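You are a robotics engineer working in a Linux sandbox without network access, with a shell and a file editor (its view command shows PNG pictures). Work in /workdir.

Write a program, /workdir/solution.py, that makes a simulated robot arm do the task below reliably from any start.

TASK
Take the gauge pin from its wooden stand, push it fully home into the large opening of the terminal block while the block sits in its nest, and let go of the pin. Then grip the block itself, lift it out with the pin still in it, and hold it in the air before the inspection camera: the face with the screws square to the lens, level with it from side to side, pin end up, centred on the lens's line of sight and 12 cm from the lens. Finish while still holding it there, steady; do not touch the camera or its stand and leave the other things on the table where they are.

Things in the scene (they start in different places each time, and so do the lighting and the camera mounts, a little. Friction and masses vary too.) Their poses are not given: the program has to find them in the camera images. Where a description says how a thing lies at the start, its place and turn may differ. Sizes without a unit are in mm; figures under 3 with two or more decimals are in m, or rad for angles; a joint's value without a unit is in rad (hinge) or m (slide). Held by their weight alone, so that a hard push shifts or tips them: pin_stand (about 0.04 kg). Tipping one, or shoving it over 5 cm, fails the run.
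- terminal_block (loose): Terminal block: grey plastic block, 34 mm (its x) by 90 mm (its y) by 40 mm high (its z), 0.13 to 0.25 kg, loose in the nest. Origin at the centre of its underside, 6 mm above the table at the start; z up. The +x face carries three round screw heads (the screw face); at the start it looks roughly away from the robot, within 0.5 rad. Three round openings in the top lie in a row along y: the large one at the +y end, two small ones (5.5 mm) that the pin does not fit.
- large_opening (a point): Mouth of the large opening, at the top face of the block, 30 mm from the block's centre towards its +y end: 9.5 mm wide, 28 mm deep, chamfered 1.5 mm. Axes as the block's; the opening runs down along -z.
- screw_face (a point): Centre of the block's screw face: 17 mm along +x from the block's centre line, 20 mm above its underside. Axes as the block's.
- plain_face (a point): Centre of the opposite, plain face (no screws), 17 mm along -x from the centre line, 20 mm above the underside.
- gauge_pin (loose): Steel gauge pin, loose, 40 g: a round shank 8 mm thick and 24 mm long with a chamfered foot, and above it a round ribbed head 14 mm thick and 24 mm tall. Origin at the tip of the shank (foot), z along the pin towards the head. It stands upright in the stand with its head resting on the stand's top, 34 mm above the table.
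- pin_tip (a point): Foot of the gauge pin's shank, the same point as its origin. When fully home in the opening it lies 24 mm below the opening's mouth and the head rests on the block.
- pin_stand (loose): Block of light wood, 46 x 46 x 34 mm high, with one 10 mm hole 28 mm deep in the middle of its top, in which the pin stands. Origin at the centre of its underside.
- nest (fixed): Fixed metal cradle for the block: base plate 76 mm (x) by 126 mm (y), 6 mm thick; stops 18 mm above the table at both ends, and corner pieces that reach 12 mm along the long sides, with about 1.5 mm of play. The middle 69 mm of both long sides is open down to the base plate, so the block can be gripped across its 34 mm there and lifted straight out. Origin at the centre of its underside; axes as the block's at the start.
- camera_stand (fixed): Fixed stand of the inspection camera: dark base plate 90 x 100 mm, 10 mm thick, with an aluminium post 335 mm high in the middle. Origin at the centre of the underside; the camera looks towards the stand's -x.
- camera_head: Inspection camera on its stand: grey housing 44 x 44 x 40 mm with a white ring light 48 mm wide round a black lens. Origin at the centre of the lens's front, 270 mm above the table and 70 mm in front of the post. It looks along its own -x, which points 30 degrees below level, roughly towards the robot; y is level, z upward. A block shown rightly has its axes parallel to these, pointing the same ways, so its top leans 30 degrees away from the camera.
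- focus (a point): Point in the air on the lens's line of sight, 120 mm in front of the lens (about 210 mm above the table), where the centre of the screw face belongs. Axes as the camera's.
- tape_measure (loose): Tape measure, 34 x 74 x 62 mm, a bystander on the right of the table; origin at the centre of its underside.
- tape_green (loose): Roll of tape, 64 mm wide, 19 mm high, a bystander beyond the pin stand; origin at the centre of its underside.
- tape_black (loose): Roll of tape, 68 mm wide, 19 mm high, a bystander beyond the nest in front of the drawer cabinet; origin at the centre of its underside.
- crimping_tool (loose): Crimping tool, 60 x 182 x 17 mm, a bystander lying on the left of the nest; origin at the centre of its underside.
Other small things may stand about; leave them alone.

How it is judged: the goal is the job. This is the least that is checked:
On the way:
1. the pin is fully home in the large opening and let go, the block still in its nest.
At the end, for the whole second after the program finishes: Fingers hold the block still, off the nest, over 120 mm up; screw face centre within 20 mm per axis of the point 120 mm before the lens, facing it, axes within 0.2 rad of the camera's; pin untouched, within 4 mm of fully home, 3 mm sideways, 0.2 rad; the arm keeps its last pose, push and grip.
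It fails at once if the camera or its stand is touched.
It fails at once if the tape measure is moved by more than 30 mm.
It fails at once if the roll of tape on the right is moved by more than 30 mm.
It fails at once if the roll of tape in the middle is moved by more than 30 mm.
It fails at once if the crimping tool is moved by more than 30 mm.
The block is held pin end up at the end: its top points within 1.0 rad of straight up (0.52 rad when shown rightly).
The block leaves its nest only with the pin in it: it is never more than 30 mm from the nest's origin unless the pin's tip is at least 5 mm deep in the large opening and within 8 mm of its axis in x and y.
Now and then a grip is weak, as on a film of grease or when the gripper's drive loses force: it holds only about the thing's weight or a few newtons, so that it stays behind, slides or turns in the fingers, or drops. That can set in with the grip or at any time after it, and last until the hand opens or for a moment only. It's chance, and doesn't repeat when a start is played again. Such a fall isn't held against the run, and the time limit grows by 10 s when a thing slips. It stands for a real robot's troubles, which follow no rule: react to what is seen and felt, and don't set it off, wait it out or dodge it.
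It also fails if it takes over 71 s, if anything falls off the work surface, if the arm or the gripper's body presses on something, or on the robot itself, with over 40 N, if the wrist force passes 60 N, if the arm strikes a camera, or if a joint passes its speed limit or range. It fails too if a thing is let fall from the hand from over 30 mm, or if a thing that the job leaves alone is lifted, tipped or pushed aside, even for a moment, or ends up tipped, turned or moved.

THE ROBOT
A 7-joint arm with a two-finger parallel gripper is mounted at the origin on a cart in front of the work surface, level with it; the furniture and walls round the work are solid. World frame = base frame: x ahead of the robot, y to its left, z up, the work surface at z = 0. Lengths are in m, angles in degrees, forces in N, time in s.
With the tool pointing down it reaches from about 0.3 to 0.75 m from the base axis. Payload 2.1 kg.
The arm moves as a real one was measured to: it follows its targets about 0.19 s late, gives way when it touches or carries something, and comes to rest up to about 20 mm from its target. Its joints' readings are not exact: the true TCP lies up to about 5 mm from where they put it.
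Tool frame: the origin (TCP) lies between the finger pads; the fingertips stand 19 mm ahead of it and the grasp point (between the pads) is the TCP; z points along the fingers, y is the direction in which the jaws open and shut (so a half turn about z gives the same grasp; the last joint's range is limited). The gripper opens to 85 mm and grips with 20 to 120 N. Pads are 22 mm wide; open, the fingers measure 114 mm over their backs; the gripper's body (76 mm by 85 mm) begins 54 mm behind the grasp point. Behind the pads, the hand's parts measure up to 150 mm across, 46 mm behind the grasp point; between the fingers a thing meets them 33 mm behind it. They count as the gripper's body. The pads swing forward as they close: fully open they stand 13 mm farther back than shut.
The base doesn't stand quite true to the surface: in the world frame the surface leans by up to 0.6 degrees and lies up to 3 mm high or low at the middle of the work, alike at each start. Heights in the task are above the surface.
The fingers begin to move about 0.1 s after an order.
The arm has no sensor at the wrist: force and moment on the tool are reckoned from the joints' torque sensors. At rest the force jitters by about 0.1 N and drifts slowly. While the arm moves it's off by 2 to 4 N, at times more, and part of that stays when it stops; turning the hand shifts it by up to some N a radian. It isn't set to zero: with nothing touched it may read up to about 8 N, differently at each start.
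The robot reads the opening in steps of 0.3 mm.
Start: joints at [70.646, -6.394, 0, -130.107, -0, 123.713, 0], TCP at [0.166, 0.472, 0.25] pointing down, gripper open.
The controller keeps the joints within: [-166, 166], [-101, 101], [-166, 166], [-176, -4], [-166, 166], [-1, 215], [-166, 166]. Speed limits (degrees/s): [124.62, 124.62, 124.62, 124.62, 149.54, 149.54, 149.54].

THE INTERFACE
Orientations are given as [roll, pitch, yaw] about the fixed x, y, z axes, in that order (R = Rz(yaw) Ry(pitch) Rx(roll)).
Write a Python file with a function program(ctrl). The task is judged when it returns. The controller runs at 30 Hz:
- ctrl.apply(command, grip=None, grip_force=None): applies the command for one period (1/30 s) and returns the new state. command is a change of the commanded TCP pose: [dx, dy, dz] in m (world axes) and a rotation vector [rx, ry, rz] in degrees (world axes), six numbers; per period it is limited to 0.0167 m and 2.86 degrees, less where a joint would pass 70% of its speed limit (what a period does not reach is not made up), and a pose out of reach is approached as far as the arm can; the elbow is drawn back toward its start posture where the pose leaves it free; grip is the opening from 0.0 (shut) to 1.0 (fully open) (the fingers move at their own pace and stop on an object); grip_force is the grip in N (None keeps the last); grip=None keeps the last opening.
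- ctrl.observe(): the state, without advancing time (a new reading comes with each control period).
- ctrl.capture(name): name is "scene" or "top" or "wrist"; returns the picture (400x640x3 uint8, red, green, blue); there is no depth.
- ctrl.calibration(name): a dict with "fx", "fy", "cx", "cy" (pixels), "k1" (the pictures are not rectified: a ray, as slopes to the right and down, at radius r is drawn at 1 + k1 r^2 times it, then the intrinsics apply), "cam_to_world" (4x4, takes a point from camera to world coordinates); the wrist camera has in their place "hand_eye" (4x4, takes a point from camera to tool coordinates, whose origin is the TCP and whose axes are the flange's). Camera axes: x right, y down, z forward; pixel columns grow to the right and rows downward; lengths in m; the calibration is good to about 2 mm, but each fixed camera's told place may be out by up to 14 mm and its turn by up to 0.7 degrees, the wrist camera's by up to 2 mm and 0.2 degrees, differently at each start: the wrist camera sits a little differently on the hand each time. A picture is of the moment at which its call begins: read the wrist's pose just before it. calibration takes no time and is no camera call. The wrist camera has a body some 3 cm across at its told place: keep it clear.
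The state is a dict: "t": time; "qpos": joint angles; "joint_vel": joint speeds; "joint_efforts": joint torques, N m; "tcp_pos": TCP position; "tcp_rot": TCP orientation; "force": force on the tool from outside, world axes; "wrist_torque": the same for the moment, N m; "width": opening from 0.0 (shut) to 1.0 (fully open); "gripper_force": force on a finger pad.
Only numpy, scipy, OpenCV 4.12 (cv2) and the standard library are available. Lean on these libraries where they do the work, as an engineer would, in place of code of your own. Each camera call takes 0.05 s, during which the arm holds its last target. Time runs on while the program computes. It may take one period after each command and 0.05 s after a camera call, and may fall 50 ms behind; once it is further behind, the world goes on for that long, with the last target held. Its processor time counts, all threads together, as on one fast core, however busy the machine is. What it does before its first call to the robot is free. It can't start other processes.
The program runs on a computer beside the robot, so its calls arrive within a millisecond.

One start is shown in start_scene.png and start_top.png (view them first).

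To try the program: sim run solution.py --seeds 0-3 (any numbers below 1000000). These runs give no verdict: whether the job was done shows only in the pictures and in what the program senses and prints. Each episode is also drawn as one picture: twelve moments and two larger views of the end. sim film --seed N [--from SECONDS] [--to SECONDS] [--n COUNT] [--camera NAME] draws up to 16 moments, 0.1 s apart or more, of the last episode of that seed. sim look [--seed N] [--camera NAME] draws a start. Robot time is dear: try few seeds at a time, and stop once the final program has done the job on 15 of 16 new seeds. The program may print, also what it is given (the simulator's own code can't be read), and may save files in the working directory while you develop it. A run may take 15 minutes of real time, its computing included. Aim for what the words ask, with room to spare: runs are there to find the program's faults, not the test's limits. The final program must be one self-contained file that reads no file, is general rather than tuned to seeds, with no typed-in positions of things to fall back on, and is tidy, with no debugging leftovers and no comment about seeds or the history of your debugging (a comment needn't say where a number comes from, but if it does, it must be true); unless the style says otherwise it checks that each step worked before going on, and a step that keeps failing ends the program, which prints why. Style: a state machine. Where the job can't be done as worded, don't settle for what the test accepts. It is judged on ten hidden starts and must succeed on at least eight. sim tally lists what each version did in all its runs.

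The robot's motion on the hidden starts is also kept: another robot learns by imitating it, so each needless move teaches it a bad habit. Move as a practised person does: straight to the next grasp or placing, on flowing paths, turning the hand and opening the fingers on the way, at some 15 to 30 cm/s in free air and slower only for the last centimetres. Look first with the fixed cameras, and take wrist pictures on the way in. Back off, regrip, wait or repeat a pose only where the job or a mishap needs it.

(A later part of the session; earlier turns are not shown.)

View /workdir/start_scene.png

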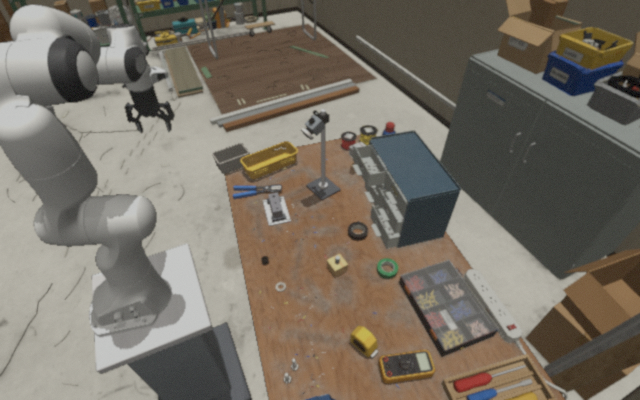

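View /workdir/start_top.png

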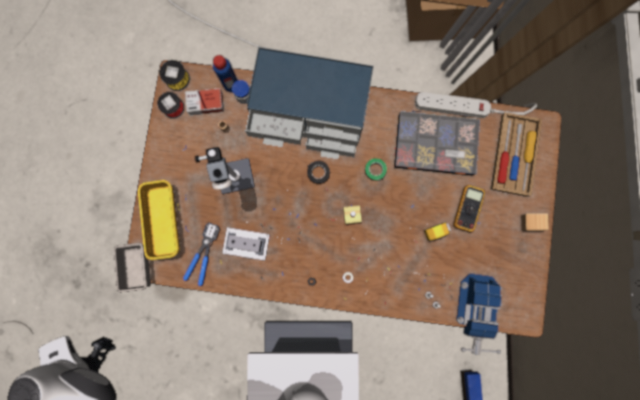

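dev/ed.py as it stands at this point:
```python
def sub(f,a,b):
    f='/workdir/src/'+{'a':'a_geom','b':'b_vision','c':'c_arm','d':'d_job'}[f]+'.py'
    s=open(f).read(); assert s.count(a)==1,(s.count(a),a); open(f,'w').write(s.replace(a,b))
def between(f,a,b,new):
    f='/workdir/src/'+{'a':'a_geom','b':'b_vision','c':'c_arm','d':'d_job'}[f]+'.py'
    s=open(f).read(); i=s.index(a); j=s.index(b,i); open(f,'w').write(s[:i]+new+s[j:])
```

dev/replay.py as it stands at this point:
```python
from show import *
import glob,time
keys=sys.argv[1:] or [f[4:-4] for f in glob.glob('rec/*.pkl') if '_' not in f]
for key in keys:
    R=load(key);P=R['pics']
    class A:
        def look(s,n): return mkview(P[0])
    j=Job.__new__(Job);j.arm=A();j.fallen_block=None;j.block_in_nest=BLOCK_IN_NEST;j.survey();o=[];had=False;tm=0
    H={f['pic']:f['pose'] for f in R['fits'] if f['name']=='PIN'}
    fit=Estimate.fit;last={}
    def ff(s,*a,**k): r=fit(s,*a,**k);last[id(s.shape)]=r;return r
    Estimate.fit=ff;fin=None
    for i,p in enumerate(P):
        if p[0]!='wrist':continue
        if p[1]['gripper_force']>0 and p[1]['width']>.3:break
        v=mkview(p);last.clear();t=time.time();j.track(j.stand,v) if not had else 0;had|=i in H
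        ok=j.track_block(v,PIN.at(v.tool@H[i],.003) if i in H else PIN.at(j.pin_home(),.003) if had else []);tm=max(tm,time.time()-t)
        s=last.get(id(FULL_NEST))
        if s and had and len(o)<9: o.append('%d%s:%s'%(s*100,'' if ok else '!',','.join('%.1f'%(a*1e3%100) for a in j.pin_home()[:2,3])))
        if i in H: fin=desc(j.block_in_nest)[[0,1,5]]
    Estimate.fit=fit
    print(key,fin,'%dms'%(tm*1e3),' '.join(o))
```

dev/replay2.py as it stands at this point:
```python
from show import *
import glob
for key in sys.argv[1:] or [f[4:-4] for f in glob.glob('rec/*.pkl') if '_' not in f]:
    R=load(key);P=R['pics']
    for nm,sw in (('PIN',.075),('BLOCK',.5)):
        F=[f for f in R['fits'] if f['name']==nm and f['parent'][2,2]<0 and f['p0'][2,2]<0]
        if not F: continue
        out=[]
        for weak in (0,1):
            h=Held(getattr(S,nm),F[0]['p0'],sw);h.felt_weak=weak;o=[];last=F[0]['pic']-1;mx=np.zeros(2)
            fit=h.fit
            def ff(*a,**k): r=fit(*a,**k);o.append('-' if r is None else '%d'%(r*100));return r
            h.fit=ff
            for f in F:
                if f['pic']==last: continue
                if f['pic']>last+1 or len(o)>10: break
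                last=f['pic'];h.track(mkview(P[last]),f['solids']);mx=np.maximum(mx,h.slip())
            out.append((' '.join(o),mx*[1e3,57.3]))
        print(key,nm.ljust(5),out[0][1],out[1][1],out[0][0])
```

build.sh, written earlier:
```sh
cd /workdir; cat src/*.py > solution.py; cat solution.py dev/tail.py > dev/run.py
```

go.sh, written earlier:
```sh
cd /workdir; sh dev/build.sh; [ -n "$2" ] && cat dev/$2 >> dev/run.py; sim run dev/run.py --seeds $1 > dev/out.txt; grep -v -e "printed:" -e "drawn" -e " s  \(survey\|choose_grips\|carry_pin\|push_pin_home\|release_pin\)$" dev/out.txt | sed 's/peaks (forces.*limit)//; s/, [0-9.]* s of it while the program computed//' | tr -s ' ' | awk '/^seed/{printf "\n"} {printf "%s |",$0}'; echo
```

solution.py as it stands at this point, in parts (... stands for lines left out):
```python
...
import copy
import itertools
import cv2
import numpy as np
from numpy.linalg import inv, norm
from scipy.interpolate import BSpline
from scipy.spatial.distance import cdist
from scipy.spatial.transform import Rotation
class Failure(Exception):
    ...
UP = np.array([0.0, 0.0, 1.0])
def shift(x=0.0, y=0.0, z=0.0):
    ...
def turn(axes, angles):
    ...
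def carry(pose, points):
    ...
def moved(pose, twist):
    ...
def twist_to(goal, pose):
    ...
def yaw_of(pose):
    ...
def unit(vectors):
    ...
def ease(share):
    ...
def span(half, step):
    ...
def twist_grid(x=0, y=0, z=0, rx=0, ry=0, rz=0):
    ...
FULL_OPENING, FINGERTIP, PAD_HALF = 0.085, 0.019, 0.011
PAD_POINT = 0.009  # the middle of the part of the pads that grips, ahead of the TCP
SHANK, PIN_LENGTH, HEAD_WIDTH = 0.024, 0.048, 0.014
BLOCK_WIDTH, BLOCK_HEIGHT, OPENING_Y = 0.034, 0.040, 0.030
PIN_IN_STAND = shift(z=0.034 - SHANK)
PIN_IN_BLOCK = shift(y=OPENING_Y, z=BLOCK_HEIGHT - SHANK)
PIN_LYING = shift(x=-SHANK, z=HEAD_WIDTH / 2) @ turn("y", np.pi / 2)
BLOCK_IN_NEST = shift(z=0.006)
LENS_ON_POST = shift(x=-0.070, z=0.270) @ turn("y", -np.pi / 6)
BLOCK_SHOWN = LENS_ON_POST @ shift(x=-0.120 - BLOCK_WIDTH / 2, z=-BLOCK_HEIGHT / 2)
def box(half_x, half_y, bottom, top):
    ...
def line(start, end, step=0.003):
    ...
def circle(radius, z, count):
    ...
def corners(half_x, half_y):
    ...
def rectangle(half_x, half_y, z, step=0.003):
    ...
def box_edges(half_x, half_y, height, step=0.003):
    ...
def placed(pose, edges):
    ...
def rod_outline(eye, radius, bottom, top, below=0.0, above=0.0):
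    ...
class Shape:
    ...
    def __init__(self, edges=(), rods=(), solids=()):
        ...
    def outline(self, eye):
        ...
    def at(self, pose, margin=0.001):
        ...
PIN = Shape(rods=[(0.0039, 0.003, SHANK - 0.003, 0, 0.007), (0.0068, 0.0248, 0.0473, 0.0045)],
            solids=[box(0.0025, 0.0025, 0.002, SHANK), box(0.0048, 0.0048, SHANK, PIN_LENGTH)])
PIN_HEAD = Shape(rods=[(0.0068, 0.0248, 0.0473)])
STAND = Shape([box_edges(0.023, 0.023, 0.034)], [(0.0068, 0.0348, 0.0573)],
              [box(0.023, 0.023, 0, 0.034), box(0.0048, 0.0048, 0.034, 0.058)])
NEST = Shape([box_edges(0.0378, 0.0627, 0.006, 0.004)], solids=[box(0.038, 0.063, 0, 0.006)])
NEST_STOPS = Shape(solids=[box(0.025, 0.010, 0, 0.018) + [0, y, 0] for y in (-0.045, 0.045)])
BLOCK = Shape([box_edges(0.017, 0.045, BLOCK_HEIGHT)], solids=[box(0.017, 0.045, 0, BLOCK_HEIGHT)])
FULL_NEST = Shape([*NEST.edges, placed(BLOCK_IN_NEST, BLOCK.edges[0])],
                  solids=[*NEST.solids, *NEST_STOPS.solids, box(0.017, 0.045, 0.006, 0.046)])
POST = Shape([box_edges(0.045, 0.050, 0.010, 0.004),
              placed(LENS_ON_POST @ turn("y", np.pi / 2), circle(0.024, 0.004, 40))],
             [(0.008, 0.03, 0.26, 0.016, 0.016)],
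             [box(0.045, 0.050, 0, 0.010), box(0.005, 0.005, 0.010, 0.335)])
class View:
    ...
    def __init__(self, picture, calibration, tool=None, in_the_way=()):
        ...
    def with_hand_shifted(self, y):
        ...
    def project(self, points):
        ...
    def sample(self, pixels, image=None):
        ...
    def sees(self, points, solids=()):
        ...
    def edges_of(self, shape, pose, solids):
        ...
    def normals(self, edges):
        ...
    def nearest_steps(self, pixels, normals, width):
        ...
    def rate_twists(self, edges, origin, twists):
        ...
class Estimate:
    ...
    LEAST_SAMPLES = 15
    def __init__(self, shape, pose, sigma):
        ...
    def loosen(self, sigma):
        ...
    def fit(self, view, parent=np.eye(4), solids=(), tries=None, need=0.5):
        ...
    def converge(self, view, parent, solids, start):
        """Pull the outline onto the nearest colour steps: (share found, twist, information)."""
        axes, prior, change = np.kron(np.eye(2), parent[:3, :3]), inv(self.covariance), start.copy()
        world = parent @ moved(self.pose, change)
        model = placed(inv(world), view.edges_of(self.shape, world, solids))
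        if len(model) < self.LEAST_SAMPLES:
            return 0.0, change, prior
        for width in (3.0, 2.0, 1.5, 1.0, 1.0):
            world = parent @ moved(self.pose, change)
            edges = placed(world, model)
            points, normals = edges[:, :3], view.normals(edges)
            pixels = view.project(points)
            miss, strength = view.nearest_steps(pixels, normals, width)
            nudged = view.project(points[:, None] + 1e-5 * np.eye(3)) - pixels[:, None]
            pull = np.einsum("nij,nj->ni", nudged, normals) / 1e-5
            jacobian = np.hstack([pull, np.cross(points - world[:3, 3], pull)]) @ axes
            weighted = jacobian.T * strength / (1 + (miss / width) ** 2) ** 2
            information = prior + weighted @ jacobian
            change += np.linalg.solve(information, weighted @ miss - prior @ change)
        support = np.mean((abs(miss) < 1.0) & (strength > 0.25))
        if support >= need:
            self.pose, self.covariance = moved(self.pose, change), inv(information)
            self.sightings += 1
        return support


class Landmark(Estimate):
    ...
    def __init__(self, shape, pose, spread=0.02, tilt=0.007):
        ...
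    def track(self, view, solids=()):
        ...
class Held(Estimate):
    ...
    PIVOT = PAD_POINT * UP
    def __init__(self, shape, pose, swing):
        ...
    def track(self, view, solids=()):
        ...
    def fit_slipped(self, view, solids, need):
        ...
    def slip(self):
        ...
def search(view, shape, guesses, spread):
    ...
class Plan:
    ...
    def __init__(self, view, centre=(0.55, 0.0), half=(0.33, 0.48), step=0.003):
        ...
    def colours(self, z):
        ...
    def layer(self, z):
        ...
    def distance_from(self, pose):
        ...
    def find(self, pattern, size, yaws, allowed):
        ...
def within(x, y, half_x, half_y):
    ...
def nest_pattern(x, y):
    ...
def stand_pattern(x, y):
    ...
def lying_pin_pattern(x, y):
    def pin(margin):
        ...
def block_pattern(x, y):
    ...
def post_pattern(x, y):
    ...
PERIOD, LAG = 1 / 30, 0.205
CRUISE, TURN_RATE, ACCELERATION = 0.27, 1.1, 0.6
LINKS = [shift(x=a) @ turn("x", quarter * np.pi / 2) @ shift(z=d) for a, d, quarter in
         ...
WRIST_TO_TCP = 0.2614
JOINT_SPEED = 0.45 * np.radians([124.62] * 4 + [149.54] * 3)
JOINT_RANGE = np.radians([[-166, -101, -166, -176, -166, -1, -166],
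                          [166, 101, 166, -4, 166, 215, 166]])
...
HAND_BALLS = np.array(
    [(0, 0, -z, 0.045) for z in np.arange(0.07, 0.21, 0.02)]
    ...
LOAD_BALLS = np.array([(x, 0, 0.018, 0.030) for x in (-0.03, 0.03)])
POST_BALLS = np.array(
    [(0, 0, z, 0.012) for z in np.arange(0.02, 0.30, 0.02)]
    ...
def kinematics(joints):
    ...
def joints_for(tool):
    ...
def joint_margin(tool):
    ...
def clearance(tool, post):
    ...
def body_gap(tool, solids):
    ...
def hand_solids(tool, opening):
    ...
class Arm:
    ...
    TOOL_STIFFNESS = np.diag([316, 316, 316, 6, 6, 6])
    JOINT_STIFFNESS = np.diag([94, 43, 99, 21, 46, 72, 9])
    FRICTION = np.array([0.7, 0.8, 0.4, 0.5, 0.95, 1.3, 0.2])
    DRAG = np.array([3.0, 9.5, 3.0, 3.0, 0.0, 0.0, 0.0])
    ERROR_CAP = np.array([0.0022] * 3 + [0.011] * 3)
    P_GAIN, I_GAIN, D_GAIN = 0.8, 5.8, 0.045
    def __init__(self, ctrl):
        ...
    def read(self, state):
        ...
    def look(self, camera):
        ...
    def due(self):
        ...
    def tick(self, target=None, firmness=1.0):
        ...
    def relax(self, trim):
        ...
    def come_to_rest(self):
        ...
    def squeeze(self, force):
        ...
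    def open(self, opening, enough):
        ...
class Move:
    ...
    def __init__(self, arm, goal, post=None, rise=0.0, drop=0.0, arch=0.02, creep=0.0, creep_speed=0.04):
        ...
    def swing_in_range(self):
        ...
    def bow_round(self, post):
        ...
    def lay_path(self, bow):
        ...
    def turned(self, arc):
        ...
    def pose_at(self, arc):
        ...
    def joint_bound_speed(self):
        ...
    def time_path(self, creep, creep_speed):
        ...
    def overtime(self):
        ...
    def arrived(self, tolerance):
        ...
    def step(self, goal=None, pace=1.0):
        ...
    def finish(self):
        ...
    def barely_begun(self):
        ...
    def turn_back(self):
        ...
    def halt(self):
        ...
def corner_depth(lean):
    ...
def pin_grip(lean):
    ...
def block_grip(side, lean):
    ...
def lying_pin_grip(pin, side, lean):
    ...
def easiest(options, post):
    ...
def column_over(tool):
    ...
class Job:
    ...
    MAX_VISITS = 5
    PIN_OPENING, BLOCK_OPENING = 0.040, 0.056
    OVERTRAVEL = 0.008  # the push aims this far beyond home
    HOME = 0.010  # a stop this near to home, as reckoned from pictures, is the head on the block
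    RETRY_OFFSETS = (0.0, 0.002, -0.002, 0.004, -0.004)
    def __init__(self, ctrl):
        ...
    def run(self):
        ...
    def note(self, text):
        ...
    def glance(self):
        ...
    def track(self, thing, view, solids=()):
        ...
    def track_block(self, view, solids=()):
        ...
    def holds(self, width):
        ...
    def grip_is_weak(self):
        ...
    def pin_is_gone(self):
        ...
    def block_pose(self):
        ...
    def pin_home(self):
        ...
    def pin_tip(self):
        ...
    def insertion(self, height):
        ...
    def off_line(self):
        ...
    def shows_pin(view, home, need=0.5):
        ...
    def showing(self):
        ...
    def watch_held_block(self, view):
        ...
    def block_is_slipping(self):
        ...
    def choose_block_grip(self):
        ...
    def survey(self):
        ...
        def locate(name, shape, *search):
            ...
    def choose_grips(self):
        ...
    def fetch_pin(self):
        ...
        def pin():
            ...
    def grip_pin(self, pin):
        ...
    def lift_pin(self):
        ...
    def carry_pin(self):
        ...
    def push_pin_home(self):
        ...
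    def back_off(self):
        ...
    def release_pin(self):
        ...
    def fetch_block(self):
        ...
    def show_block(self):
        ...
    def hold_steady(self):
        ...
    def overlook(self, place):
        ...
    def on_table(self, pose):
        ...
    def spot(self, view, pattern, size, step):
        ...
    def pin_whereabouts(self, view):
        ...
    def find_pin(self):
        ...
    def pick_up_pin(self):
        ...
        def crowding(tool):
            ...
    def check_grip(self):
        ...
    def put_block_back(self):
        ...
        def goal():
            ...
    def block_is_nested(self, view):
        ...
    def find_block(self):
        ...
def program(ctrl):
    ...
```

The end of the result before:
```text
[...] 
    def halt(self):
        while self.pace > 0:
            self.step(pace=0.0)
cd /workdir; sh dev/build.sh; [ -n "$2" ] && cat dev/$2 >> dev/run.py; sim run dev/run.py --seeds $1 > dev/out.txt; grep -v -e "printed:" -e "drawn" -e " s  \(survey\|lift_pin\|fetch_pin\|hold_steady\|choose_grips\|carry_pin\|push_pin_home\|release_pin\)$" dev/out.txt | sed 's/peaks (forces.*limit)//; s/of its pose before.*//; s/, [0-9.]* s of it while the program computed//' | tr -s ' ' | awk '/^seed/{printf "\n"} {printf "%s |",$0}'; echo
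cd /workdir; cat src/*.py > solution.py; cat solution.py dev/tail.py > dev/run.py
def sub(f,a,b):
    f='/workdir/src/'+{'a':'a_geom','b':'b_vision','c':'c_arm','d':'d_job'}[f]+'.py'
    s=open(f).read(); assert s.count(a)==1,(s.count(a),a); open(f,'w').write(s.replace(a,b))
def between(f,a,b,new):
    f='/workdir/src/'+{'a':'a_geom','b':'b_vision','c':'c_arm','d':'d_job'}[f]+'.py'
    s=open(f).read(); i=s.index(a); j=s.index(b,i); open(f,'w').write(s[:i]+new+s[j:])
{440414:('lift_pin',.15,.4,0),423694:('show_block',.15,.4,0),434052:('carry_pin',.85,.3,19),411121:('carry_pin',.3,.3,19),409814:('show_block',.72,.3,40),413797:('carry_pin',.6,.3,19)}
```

```bash
cd /workdir/dev && python3 - <<'E'
from ed import *
sub('b','''        support = np.mean((abs(miss) < 1.0) & (strength > 0.25))
        if support >= need:
            self.pose, self.covariance = moved(self.pose, change), inv(information)
            self.sightings += 1
        return support


class Landmark''','''        return np.mean((abs(miss) < 1.0) & (strength > 0.25)), change, information


class Landmark''')
E
sh build.sh; python3 replay.py; python3 replay2.py; cat tail.py inj.py
```

```text
409814 [ 0.1  0.2 -0. ] 66ms 87:41.2,62.7 94:42.9,61.9 94:43.1,61.8
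414237 [0.  0.  0.1] 35ms 96:33.0,55.6 96:33.9,55.8 83:34.9,56.8 78:34.8,56.9 80:34.4,56.7 75:34.3,56.9
434397 [0.1 0.1 0.1] 42ms 84:53.5,75.1 93:54.8,74.9 88:55.1,75.4 77:56.1,76.5 77:56.1,76.4 72:55.6,76.5 72:55.4,76.9
408111 [ 0.1  0.1 -0.2] 56ms 90:86.2,2.6 96:87.0,2.5 76:87.7,2.0 74:87.8,1.8 77:87.1,2.0 71:87.1,2.5
437985 [-0.  0.  0.] 50ms 86:14.7,81.1 92:15.6,82.6 86:16.0,83.7 86:16.1,83.5 94:15.4,83.5 88:15.4,83.9
402518 [ 0.3 -0.1  0.2] 51ms 56:59.8,79.4 58:62.6,80.0 58:64.9,80.4 87:66.0,80.6 92:66.0,79.7 73:65.8,79.8 70:66.0,79.7 79:65.3,78.5 80:64.0,79.7
415391 [0.1 0.1 0.1] 43ms 81:53.1,25.2 87:55.0,26.8 89:55.5,26.8 55:56.5,28.0 58:56.5,27.9 58:56.3,27.4 57:55.4,27.3 60:55.3,27.7
425454 [-0.   0.2 -0. ] 30ms 81:8.7,42.6 87:9.6,41.0 94:9.6,40.2 83:10.0,40.5 77:9.9,40.0 76:9.5,40.2 80:9.5,40.8
423367 [0.1 0.2 0. ] 44ms 80:5.9,53.8 90:7.5,53.6 80:8.3,53.5 75:8.5,53.1 72:7.6,53.3 67:7.6,54.0
396089 [-0.   0.1 -0.2] 48ms 93:26.6,57.0 91:27.5,57.7 83:27.1,59.0 85:27.3,58.9 91:26.7,58.9 90:26.7,59.2
407574 [ 0.1 -0.  -0. ] 48ms 81:66.7,88.7 92:69.2,88.4 92:69.2,87.9 72:69.6,87.6 85:69.2,87.2 81:68.8,87.5 85:68.9,88.5
434052 [0. 0. 0.] 49ms 84:3.6,12.4
408376 [-0.   0.1 -0.1] 64ms 82:91.4,43.1 94:92.7,42.7 88:93.0,43.2 82:92.9,44.1 79:93.0,44.0 90:92.5,44.2 92:92.4,44.6
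413899 [0.1 0.1 0. ] 37ms 84:91.6,72.2 84:93.9,72.1 91:95.8,71.9 90:96.9,72.0 65:98.0,72.2 58:98.0,72.2 59:97.8,71.4 67:96.3,70.4 73:95.5,70.6
411121 [ 0.1  0.2 -0.1] 33ms 87:62.7,46.5 84:62.5,46.0 84:62.5,46.2 94:63.9,47.8 84:63.4,47.6 87:63.0,47.6 84:62.3,47.7 90:61.7,48.1 91:61.2,48.2
423694 [ 0.1  0.2 -0.2] 47ms 73:92.8,67.3 93:93.7,66.0 92:93.6,65.3 94:93.8,66.0 96:93.4,66.5 91:93.2,66.3 94:92.7,66.4 91:92.7,66.9
419460 [-0.3  0.1 -0. ] 44ms 89:93.8,62.9 86:95.0,62.1 89:95.4,60.2 92:95.4,59.5 78:94.5,59.5 81:94.6,59.2 70:94.6,58.8 64:94.0,59.9 64:93.7,60.5
429554 [0.1 0.1 0.1] 49ms 81:76.2,81.9 87:77.9,82.9 88:80.4,87.1 84:81.6,86.1 88:82.2,86.2 48:81.4,86.7 56:81.4,86.7 46:81.4,86.3 51:82.3,86.7
407689 [ 0.2 -0.  -0.7] 28ms 98:15.5,98.3 90:17.8,99.1 98:19.1,0.0 83:19.3,0.6 66:19.9,2.1 69:19.8,1.7 75:19.1,1.3 76:18.4,1.7
414758 [-0.3  0.1 -0.5] 33ms 94:73.8,62.5 97:76.1,62.9 93:77.2,62.9 91:77.1,62.8 87:77.0,62.6 90:77.0,62.5 90:77.4,62.0 80:76.6,61.8 85:76.5,62.0
425069 [ 0.  -0.1 -0.1] 41ms 85:30.2,21.3 87:32.4,23.1 79:34.6,23.7 67:35.8,22.9 66:35.7,23.8 69:35.8,23.6 64:36.5,22.4 62:37.4,20.1 67:38.2,18.6
404071 [-0.  0. -0.] 39ms 65:9.6,13.3 63:8.9,13.8 72:9.1,14.6 85:10.5,15.4 76:11.7,17.5 92:12.7,17.8 74:13.5,19.8 76:13.4,19.4 80:13.4,19.9
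430251 [-0.1  0.1 -0.2] 33ms 91:85.9,96.4 89:87.1,96.3 86:87.6,97.4 81:87.6,97.3 86:87.0,97.4 83:86.9,97.6
425436 [ 0.   0.2 -0.1] 39ms 96:66.7,67.8 94:67.4,68.4 86:68.0,69.3 77:68.1,69.1 86:67.5,69.2 84:67.4,69.3
440414 [-0.   0.1 -0.2] 34ms 72:36.1,3.6 86:37.0,3.9 91:37.0,4.4 91:37.0,4.5 91:36.4,4.6 88:36.2,5.0
405484 [ 0.1 -0.1 -0. ] 50ms 83:3.8,13.9 81:5.0,16.6 97:7.0,13.9 82:7.0,13.0 70:6.5,13.1 65:7.9,13.0 75:6.8,13.2 69:6.7,14.0
420286 [-0.   0.1 -0. ] 46ms 85:29.5,57.6 91:29.9,57.4 79:31.1,58.3 75:31.0,58.2 68:30.6,58.7 64:30.5,59.2
440819 [-0.1  0.  -0.1] 28ms 81:90.5,88.3 92:92.4,88.0 85:94.0,87.8 89:94.2,87.7 68:94.9,87.9 78:94.7,88.0 71:94.3,88.3 69:94.1,88.8
400751 [0.1 0.1 0. ] 46ms 93:72.1,1.2 94:72.8,1.8 83:73.6,2.4 79:73.7,2.3 83:73.1,2.3 84:73.1,2.7
425390 [0.3 0.1 0.1] 47ms 76:73.2,82.8 76:74.9,82.3 80:76.5,81.4 80:76.7,81.5 54:75.6,82.7 53:76.4,83.3 47:76.3,82.9 64:77.6,80.1 72:76.9,79.3
413797 [ 0.  -0.1 -0.1] 44ms 93:75.6,57.2 92:75.5,57.2 92:75.5,57.2 87:75.4,57.7 95:76.2,59.4 98:75.9,61.2 93:75.7,61.6 96:75.6,61.6 85:75.6,62.3
407845 [-0.   0.2 -0.1] 45ms 64:33.6,16.1 73:37.4,17.0 95:39.5,16.9 96:39.9,17.2 92:40.0,18.1 86:40.1,18.0 91:39.6,18.2 87:39.3,18.5
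409814 PIN   [0.7 0.4] [0.7 0.4] 100 94 88 38 41
414237 PIN   [0.1 0.3] [0.1 0.3] - 100 97 97 94 91 97
414237 BLOCK [1.  0.1] [1.  0.1] 69 70 85 92 97 88 78 79 77
434397 PIN   [0.7 0.1] [0.7 0.1] - 97 97 52 66 52
434397 BLOCK [1.2 0.5] [1.2 0.5] 91 88 91 93 100 96 93 96 93 94
408111 PIN   [1.3 0.5] [1.3 0.5] - 97 91 65 88 88
408111 BLOCK [1.2 0.5] [1.2 0.5] 96 98 98 100 96 98 85 94 96 97 97
437985 PIN   [0.9 0.1] [0.9 0.1] - - 100 85 94 91
437985 BLOCK [0.5 0.3] [1.3 0.1] 94 79
402518 PIN   [0.9 0.3] [0.9 0.3] - 100 100 100 100 100 88 55
402518 BLOCK [0.4 0.8] [0.4 0.8] 96 96 97 88 95 100 91 100 97 95
415391 PIN   [1.  0.4] [0.6 1.8] 100 81 85 77 84 78
415391 BLOCK [11.6  0.3] [11.1  0.5] 93 41 31 86
425454 PIN   [0.7 0.5] [0.7 0.5] - 97 97 97 97 88 86 88
425454 BLOCK [1.8 0.6] [1.8 0.6] 83 85 89 89 94 95 94 100 88 83 81
423367 PIN   [1.2 0.3] [2.  2.3] - 94 94 97 47 70
423367 BLOCK [1.4 0.2] [1.4 0.2] 71 71 88 96 97 100 90 89 89 84 80
396089 PIN   [1.  0.4] [1.  0.4] 95 92 84 89 74
396089 BLOCK [0.4 0.7] [0.4 0.7] 85 87 93 96 100 98 94 86 90 84 82
407574 PIN   [1.3 0.7] [1.3 0.7] - - 100 97 97 73 82
407574 BLOCK [3.  0.4] [3.  0.4] 66 75 100 93 97 86 96 97 96
434052 PIN   [1.4 0. ] [1.4 0. ] 100 97 100 100
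408376 PIN   [0.4 0.1] [0.4 0.1] - 92 92 86 86 86
408376 BLOCK [0.9 0.5] [0.9 0.5] 91 92 92 93 98 100 93 97 96 96
413899 PIN   [0.6 0.3] [0.6 0.3] - - 97 94 97 91 72
413899 BLOCK [1.2 0.4] [1.1 1.8] 100 94 63 89 97 97 100 100 100
411121 PIN   [0.3 0. ] [0.3 0. ] 100 100
423694 PIN   [0.2 0.1] [0.2 0.1] 94 94 79 91 94 85
423694 BLOCK [0.7 0.2] [0.7 0.2] 85
419460 PIN   [0.4 0.2] [0.4 0.2] - 100 96 96 93 87 96 96 83
419460 BLOCK [12.7  1. ] [9.5 0.7] 85 46 38 27
429554 PIN   [0.3 0.4] [0.3 0.4] - 100 88 91 88 100 88
429554 BLOCK [0.8 0. ] [0.8 0. ] 78 79 83 88 96 94 96 92 96 96
407689 PIN   [1.  0.4] [1.  0.4] - - 94 97 100 97 100 94 88
407689 BLOCK [2.  0.1] [2.  0.1] 90 85 97 98 100 94 94 98
414758 PIN   [0.6 0.2] [0.6 0.2] - - 100 93 93 93 96 96 90 81
414758 BLOCK [1.9 0.1] [1.9 0.1] 84 88 82 97 96 84 92 92 94
425069 PIN   [0.4 0.3] [0.4 0.3] - - 92 100 92 92 97 100 100
425069 BLOCK [1.9 1.1] [1.9 1.1] 94 91 80 86 95 100 100 100
404071 PIN   [1.1 0.4] [1.5 1.1] - 88 82 76 76 85
404071 BLOCK [0.9 0.8] [0.9 0.8] 88 96 98 82 82 86 79 80 80 80
430251 PIN   [0.2 0.3] [0.2 0.3] - 97 94 94 97 91 65
430251 BLOCK [1.8 0.3] [1.8 0.3] 91 98 96 97 98 100 100 100 100 97 98
425436 PIN   [0.3 0. ] [0.3 0. ] 97 91 88 50 61
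425436 BLOCK [1.4 0.5] [1.4 0.5] 92 90 98 94 96 100 96 96 97
440414 PIN   [0.3 0.1] [0.3 0.1] 97 100 100 100 97 91
440414 BLOCK [0.9 0.2] [0.9 0.2] 90 87 92 92 96 97 97 97 97
405484 PIN   [0.1 0.1] [0.1 0.1] - 100 94 91 94 76 91
405484 BLOCK [1.  0.2] [1.  0.2] 90 89 100 94 97 93 94 89 91 90 89
420286 PIN   [0.8 0.4] [0.8 0.4] - 91 91 100 30 52
420286 BLOCK [1.5 0.3] [1.5 0.3] 83 90 92 93 94 100 93 94 94 89 93
440819 PIN   [0.2 0.2] [0.2 0.2] 100 96 93 93 96 96 73 30
440819 BLOCK [0.4 0.5] [0.4 0.5] 88 87 93 94 95 93 95 94 97 95
400751 PIN   [0.3 0.2] [0.3 0.2] - 97 97 82 100 79
400751 BLOCK [1.1 0.5] [1.5 0.4] 77 56 68 79 79 96 100 100 97 82 83
425390 PIN   [0.5 0.4] [0.5 0.4] 94 95 100 97 100 97 97 95
425390 BLOCK [0.7 1. ] [0.7 1. ] 97 90 95 100 97 95 97 95 96 98 98
413797 PIN   [0.4 0.2] [0.4 0.2] 100 97 97
407845 PIN   [0.9 0.2] [0.9 0.2] - 97 94 97 91 73
407845 BLOCK [1.3 0.4] [1.3 0.4] 91 87 96 87 96 94 94 94 93


# ======== development recorder (not part of the solution)
import pickle as _pk, traceback as _tb
_REC={'ticks':[],'pics':[],'fits':[]}
class _Ctrl:
    def __init__(s,c): s.c=c
    def observe(s): return s.c.observe()
    def calibration(s,n): return s.c.calibration(n)
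    def apply(s,*a,**k): return s.c.apply(*a,**k)
    def capture(s,n):
        st=s.c.observe(); im=s.c.capture(n); _REC['pics'].append((n,st,im,s.c.calibration(n))); return im
_tick=Arm.tick
def _t(s,*a,**k):
    _tick(s,*a,**k); _REC['ticks'].append(dict(t=s.time,pose=s.pose,target=s.target,err=s.error,trim=s.trim,f=s.force,w=s.opening,pf=s.pad_force,q=s.joints))
Arm.tick=_t
_fit=Estimate.fit
_names={id(v):k for k,v in list(globals().items()) if isinstance(v,Shape)}
def _f(s,view,parent=np.eye(4),solids=(),tries=None,*a,**k):
    p0,c0,n0=s.pose,s.covariance,s.sightings
    r=_fit(s,view,parent,solids,tries,*a,**k)
    _REC['fits'].append(dict(pic=len(_REC['pics'])-1,name=_names.get(id(s.shape)),p0=p0,c0=c0,pose=s.pose,cov=s.covariance,parent=parent,solids=list(solids),sup=r,ok=s.sightings>n0,tries=tries is not None))
    return r
Estimate.fit=_f
_program=program
def program(ctrl):
    key=int(abs(ctrl.calibration('top')['cam_to_world'][0][3])*1e6); print('key',key)
    try: _program(_Ctrl(ctrl))
    except Exception: print(_tb.format_exc())
    finally:
        P=_REC.pop('pics'); _REC['n']=len(P); _pk.dump(_REC,open(f'/workdir/dev/rec/{key}.pkl','wb'))
        for i in range(0,len(P),40): _pk.dump(P[i:i+40],open(f'/workdir/dev/rec/{key}_{i}.pkl','wb'))
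_cg=Job.choose_grips
def choose_grips(s):
    r=_cg(s); _REC['job']=0
    print('grip yaw %.2f lean %.2f | pin spin %.2f lean %.2f'%(yaw_of(s.block_grip),np.arcsin(s.block_grip[1,2]),s.pin_spin,s.pin_lean)); return r
Job.choose_grips=choose_grips
_run=Job.run
def _r(s):
    try: _run(s)
    finally:
        _REC['post']=s.post.pose
Job.run=_r
_pp=Job.push_pin_home
def push_pin_home(s):
    n=len(_REC['ticks']); r=_pp(s); H=inv(s.pin_home()); D=np.array([(H@k['pose']@s.held.pose)[:3,3] for k in _REC['ticks'][n:]]); i=abs(D[:,2]-.024).argmin()
    print('entry',(D[i,:2]*1e3).round(1),'home',(s.pin_tip()*1e3).round(1)); return r
Job.push_pin_home=push_pin_home
_run2=Job.run
def _r2(s):
    try: _run2(s)
    finally:
        T=_REC['ticks']; print('gap %.0f'%(1e3*min(clearance(k['pose'],s.post.pose) for k in T[::4])),'vend %.1f'%(1e3*norm((T[-1]['pose']-T[-4]['pose'])[:3,3])/(T[-1]['t']-T[-4]['t'])))
Job.run=_r2

_PLAN=eval(open('/workdir/dev/plan.txt').read())
_S={}
_note=Job.note
def _n(s,t):
    _note(s,t); k=int(abs(s.arm.ctrl.calibration('top')['cam_to_world'][0][3])*1e6); p=_PLAN.get(k)
    if p and t==p[0] and 't' not in _S: _S.update(t=s.arm.time+p[1],d=p[2],w=p[3]); print('INJECT',p)
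Job.note=_n
def _on(st): return 't' in _S and 0<st['t']-_S['t']<_S['d']
def _fake(st): return dict(st,gripper_force=5.) if _on(st) and _S['w']==0 else st
def _a(s,u,grip=None,grip_force=None):
    if _on(s.c.observe()) and _S['w']: grip=_S['w']/85
    return _fake(s.c.apply(u,grip=grip,grip_force=grip_force))
_Ctrl.apply=_a; _Ctrl.observe=lambda s:_fake(s.c.observe())
```

```bash
cd /workdir/dev && sh go.sh 2,6,7,105,138
```

```text

seed 2: ran (14.89 s) | : {'wrist_N': 7.38, 'joint_speed': 0.59} | key 423694 | grip yaw 1.57 lean -0.00 | pin spin 1.57 lean 0.00 | entry [-0.3 -0.4] home [ 0.8 0.5 -2.4] | 8.8 s fetch_block | 10.3 s show_block | 13.5 s done: block within 1.3 mm and 0.006 rad  | gap 71 vend 1.5 |
seed 6: ran (17.27 s) | : {'wrist_N': 12.78, 'joint_speed': 0.54} | key 415391 | grip yaw 1.57 lean 0.45 | pin spin 1.17 lean -0.45 | entry [-0.3 0.9] home [-1.2 0.2 1.7] | 10.6 s fetch_block | 12.6 s show_block | 15.9 s done: block within 0.7 mm and 0.003 rad  | gap 34 vend 0.1 |
seed 7: ran (16.03 s) | : {'wrist_N': 12.04, 'joint_speed': 0.57} | key 429554 | grip yaw 1.57 lean 0.30 | pin spin 1.17 lean -0.30 | entry [ 0.6 -1.4] home [1.5 1.1 1.2] | 9.5 s fetch_block | 11.4 s show_block | 14.6 s done: block within 1.1 mm and 0.004 rad  | gap 47 vend 1.0 |
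seed 105: ran (18.31 s) | : {'wrist_N': 15.0, 'joint_speed': 0.56} | key 425069 | grip yaw -1.57 lean 0.30 | pin spin -0.37 lean -0.30 | entry [ 1.6 -0.6] home [1.3 0.1 0.8] | 10.1 s fetch_block | 12.9 s show_block | 16.9 s done: block within 0.3 mm and 0.004 rad  | gap 12 vend 1.5 |
seed 138: ran (19.62 s) | : {'wrist_N': 15.25, 'joint_speed': 0.57} | key 425390 | grip yaw -1.57 lean 0.30 | pin spin -1.17 lean -0.30 | 8.9 s the pin stopped short of home | entry [ 1.9 -2. ] home [ 2.8 -2.3 23.7] | 8.9 s back_off | entry [ 1.5 -2.5] home [ 0.9 -0.5 0.6] | 12.2 s fetch_block | 14.6 s show_block | 18.2 s done: block within 0.6 mm and 0.005 rad  | gap 8 vend 0.8 |5 run |
```

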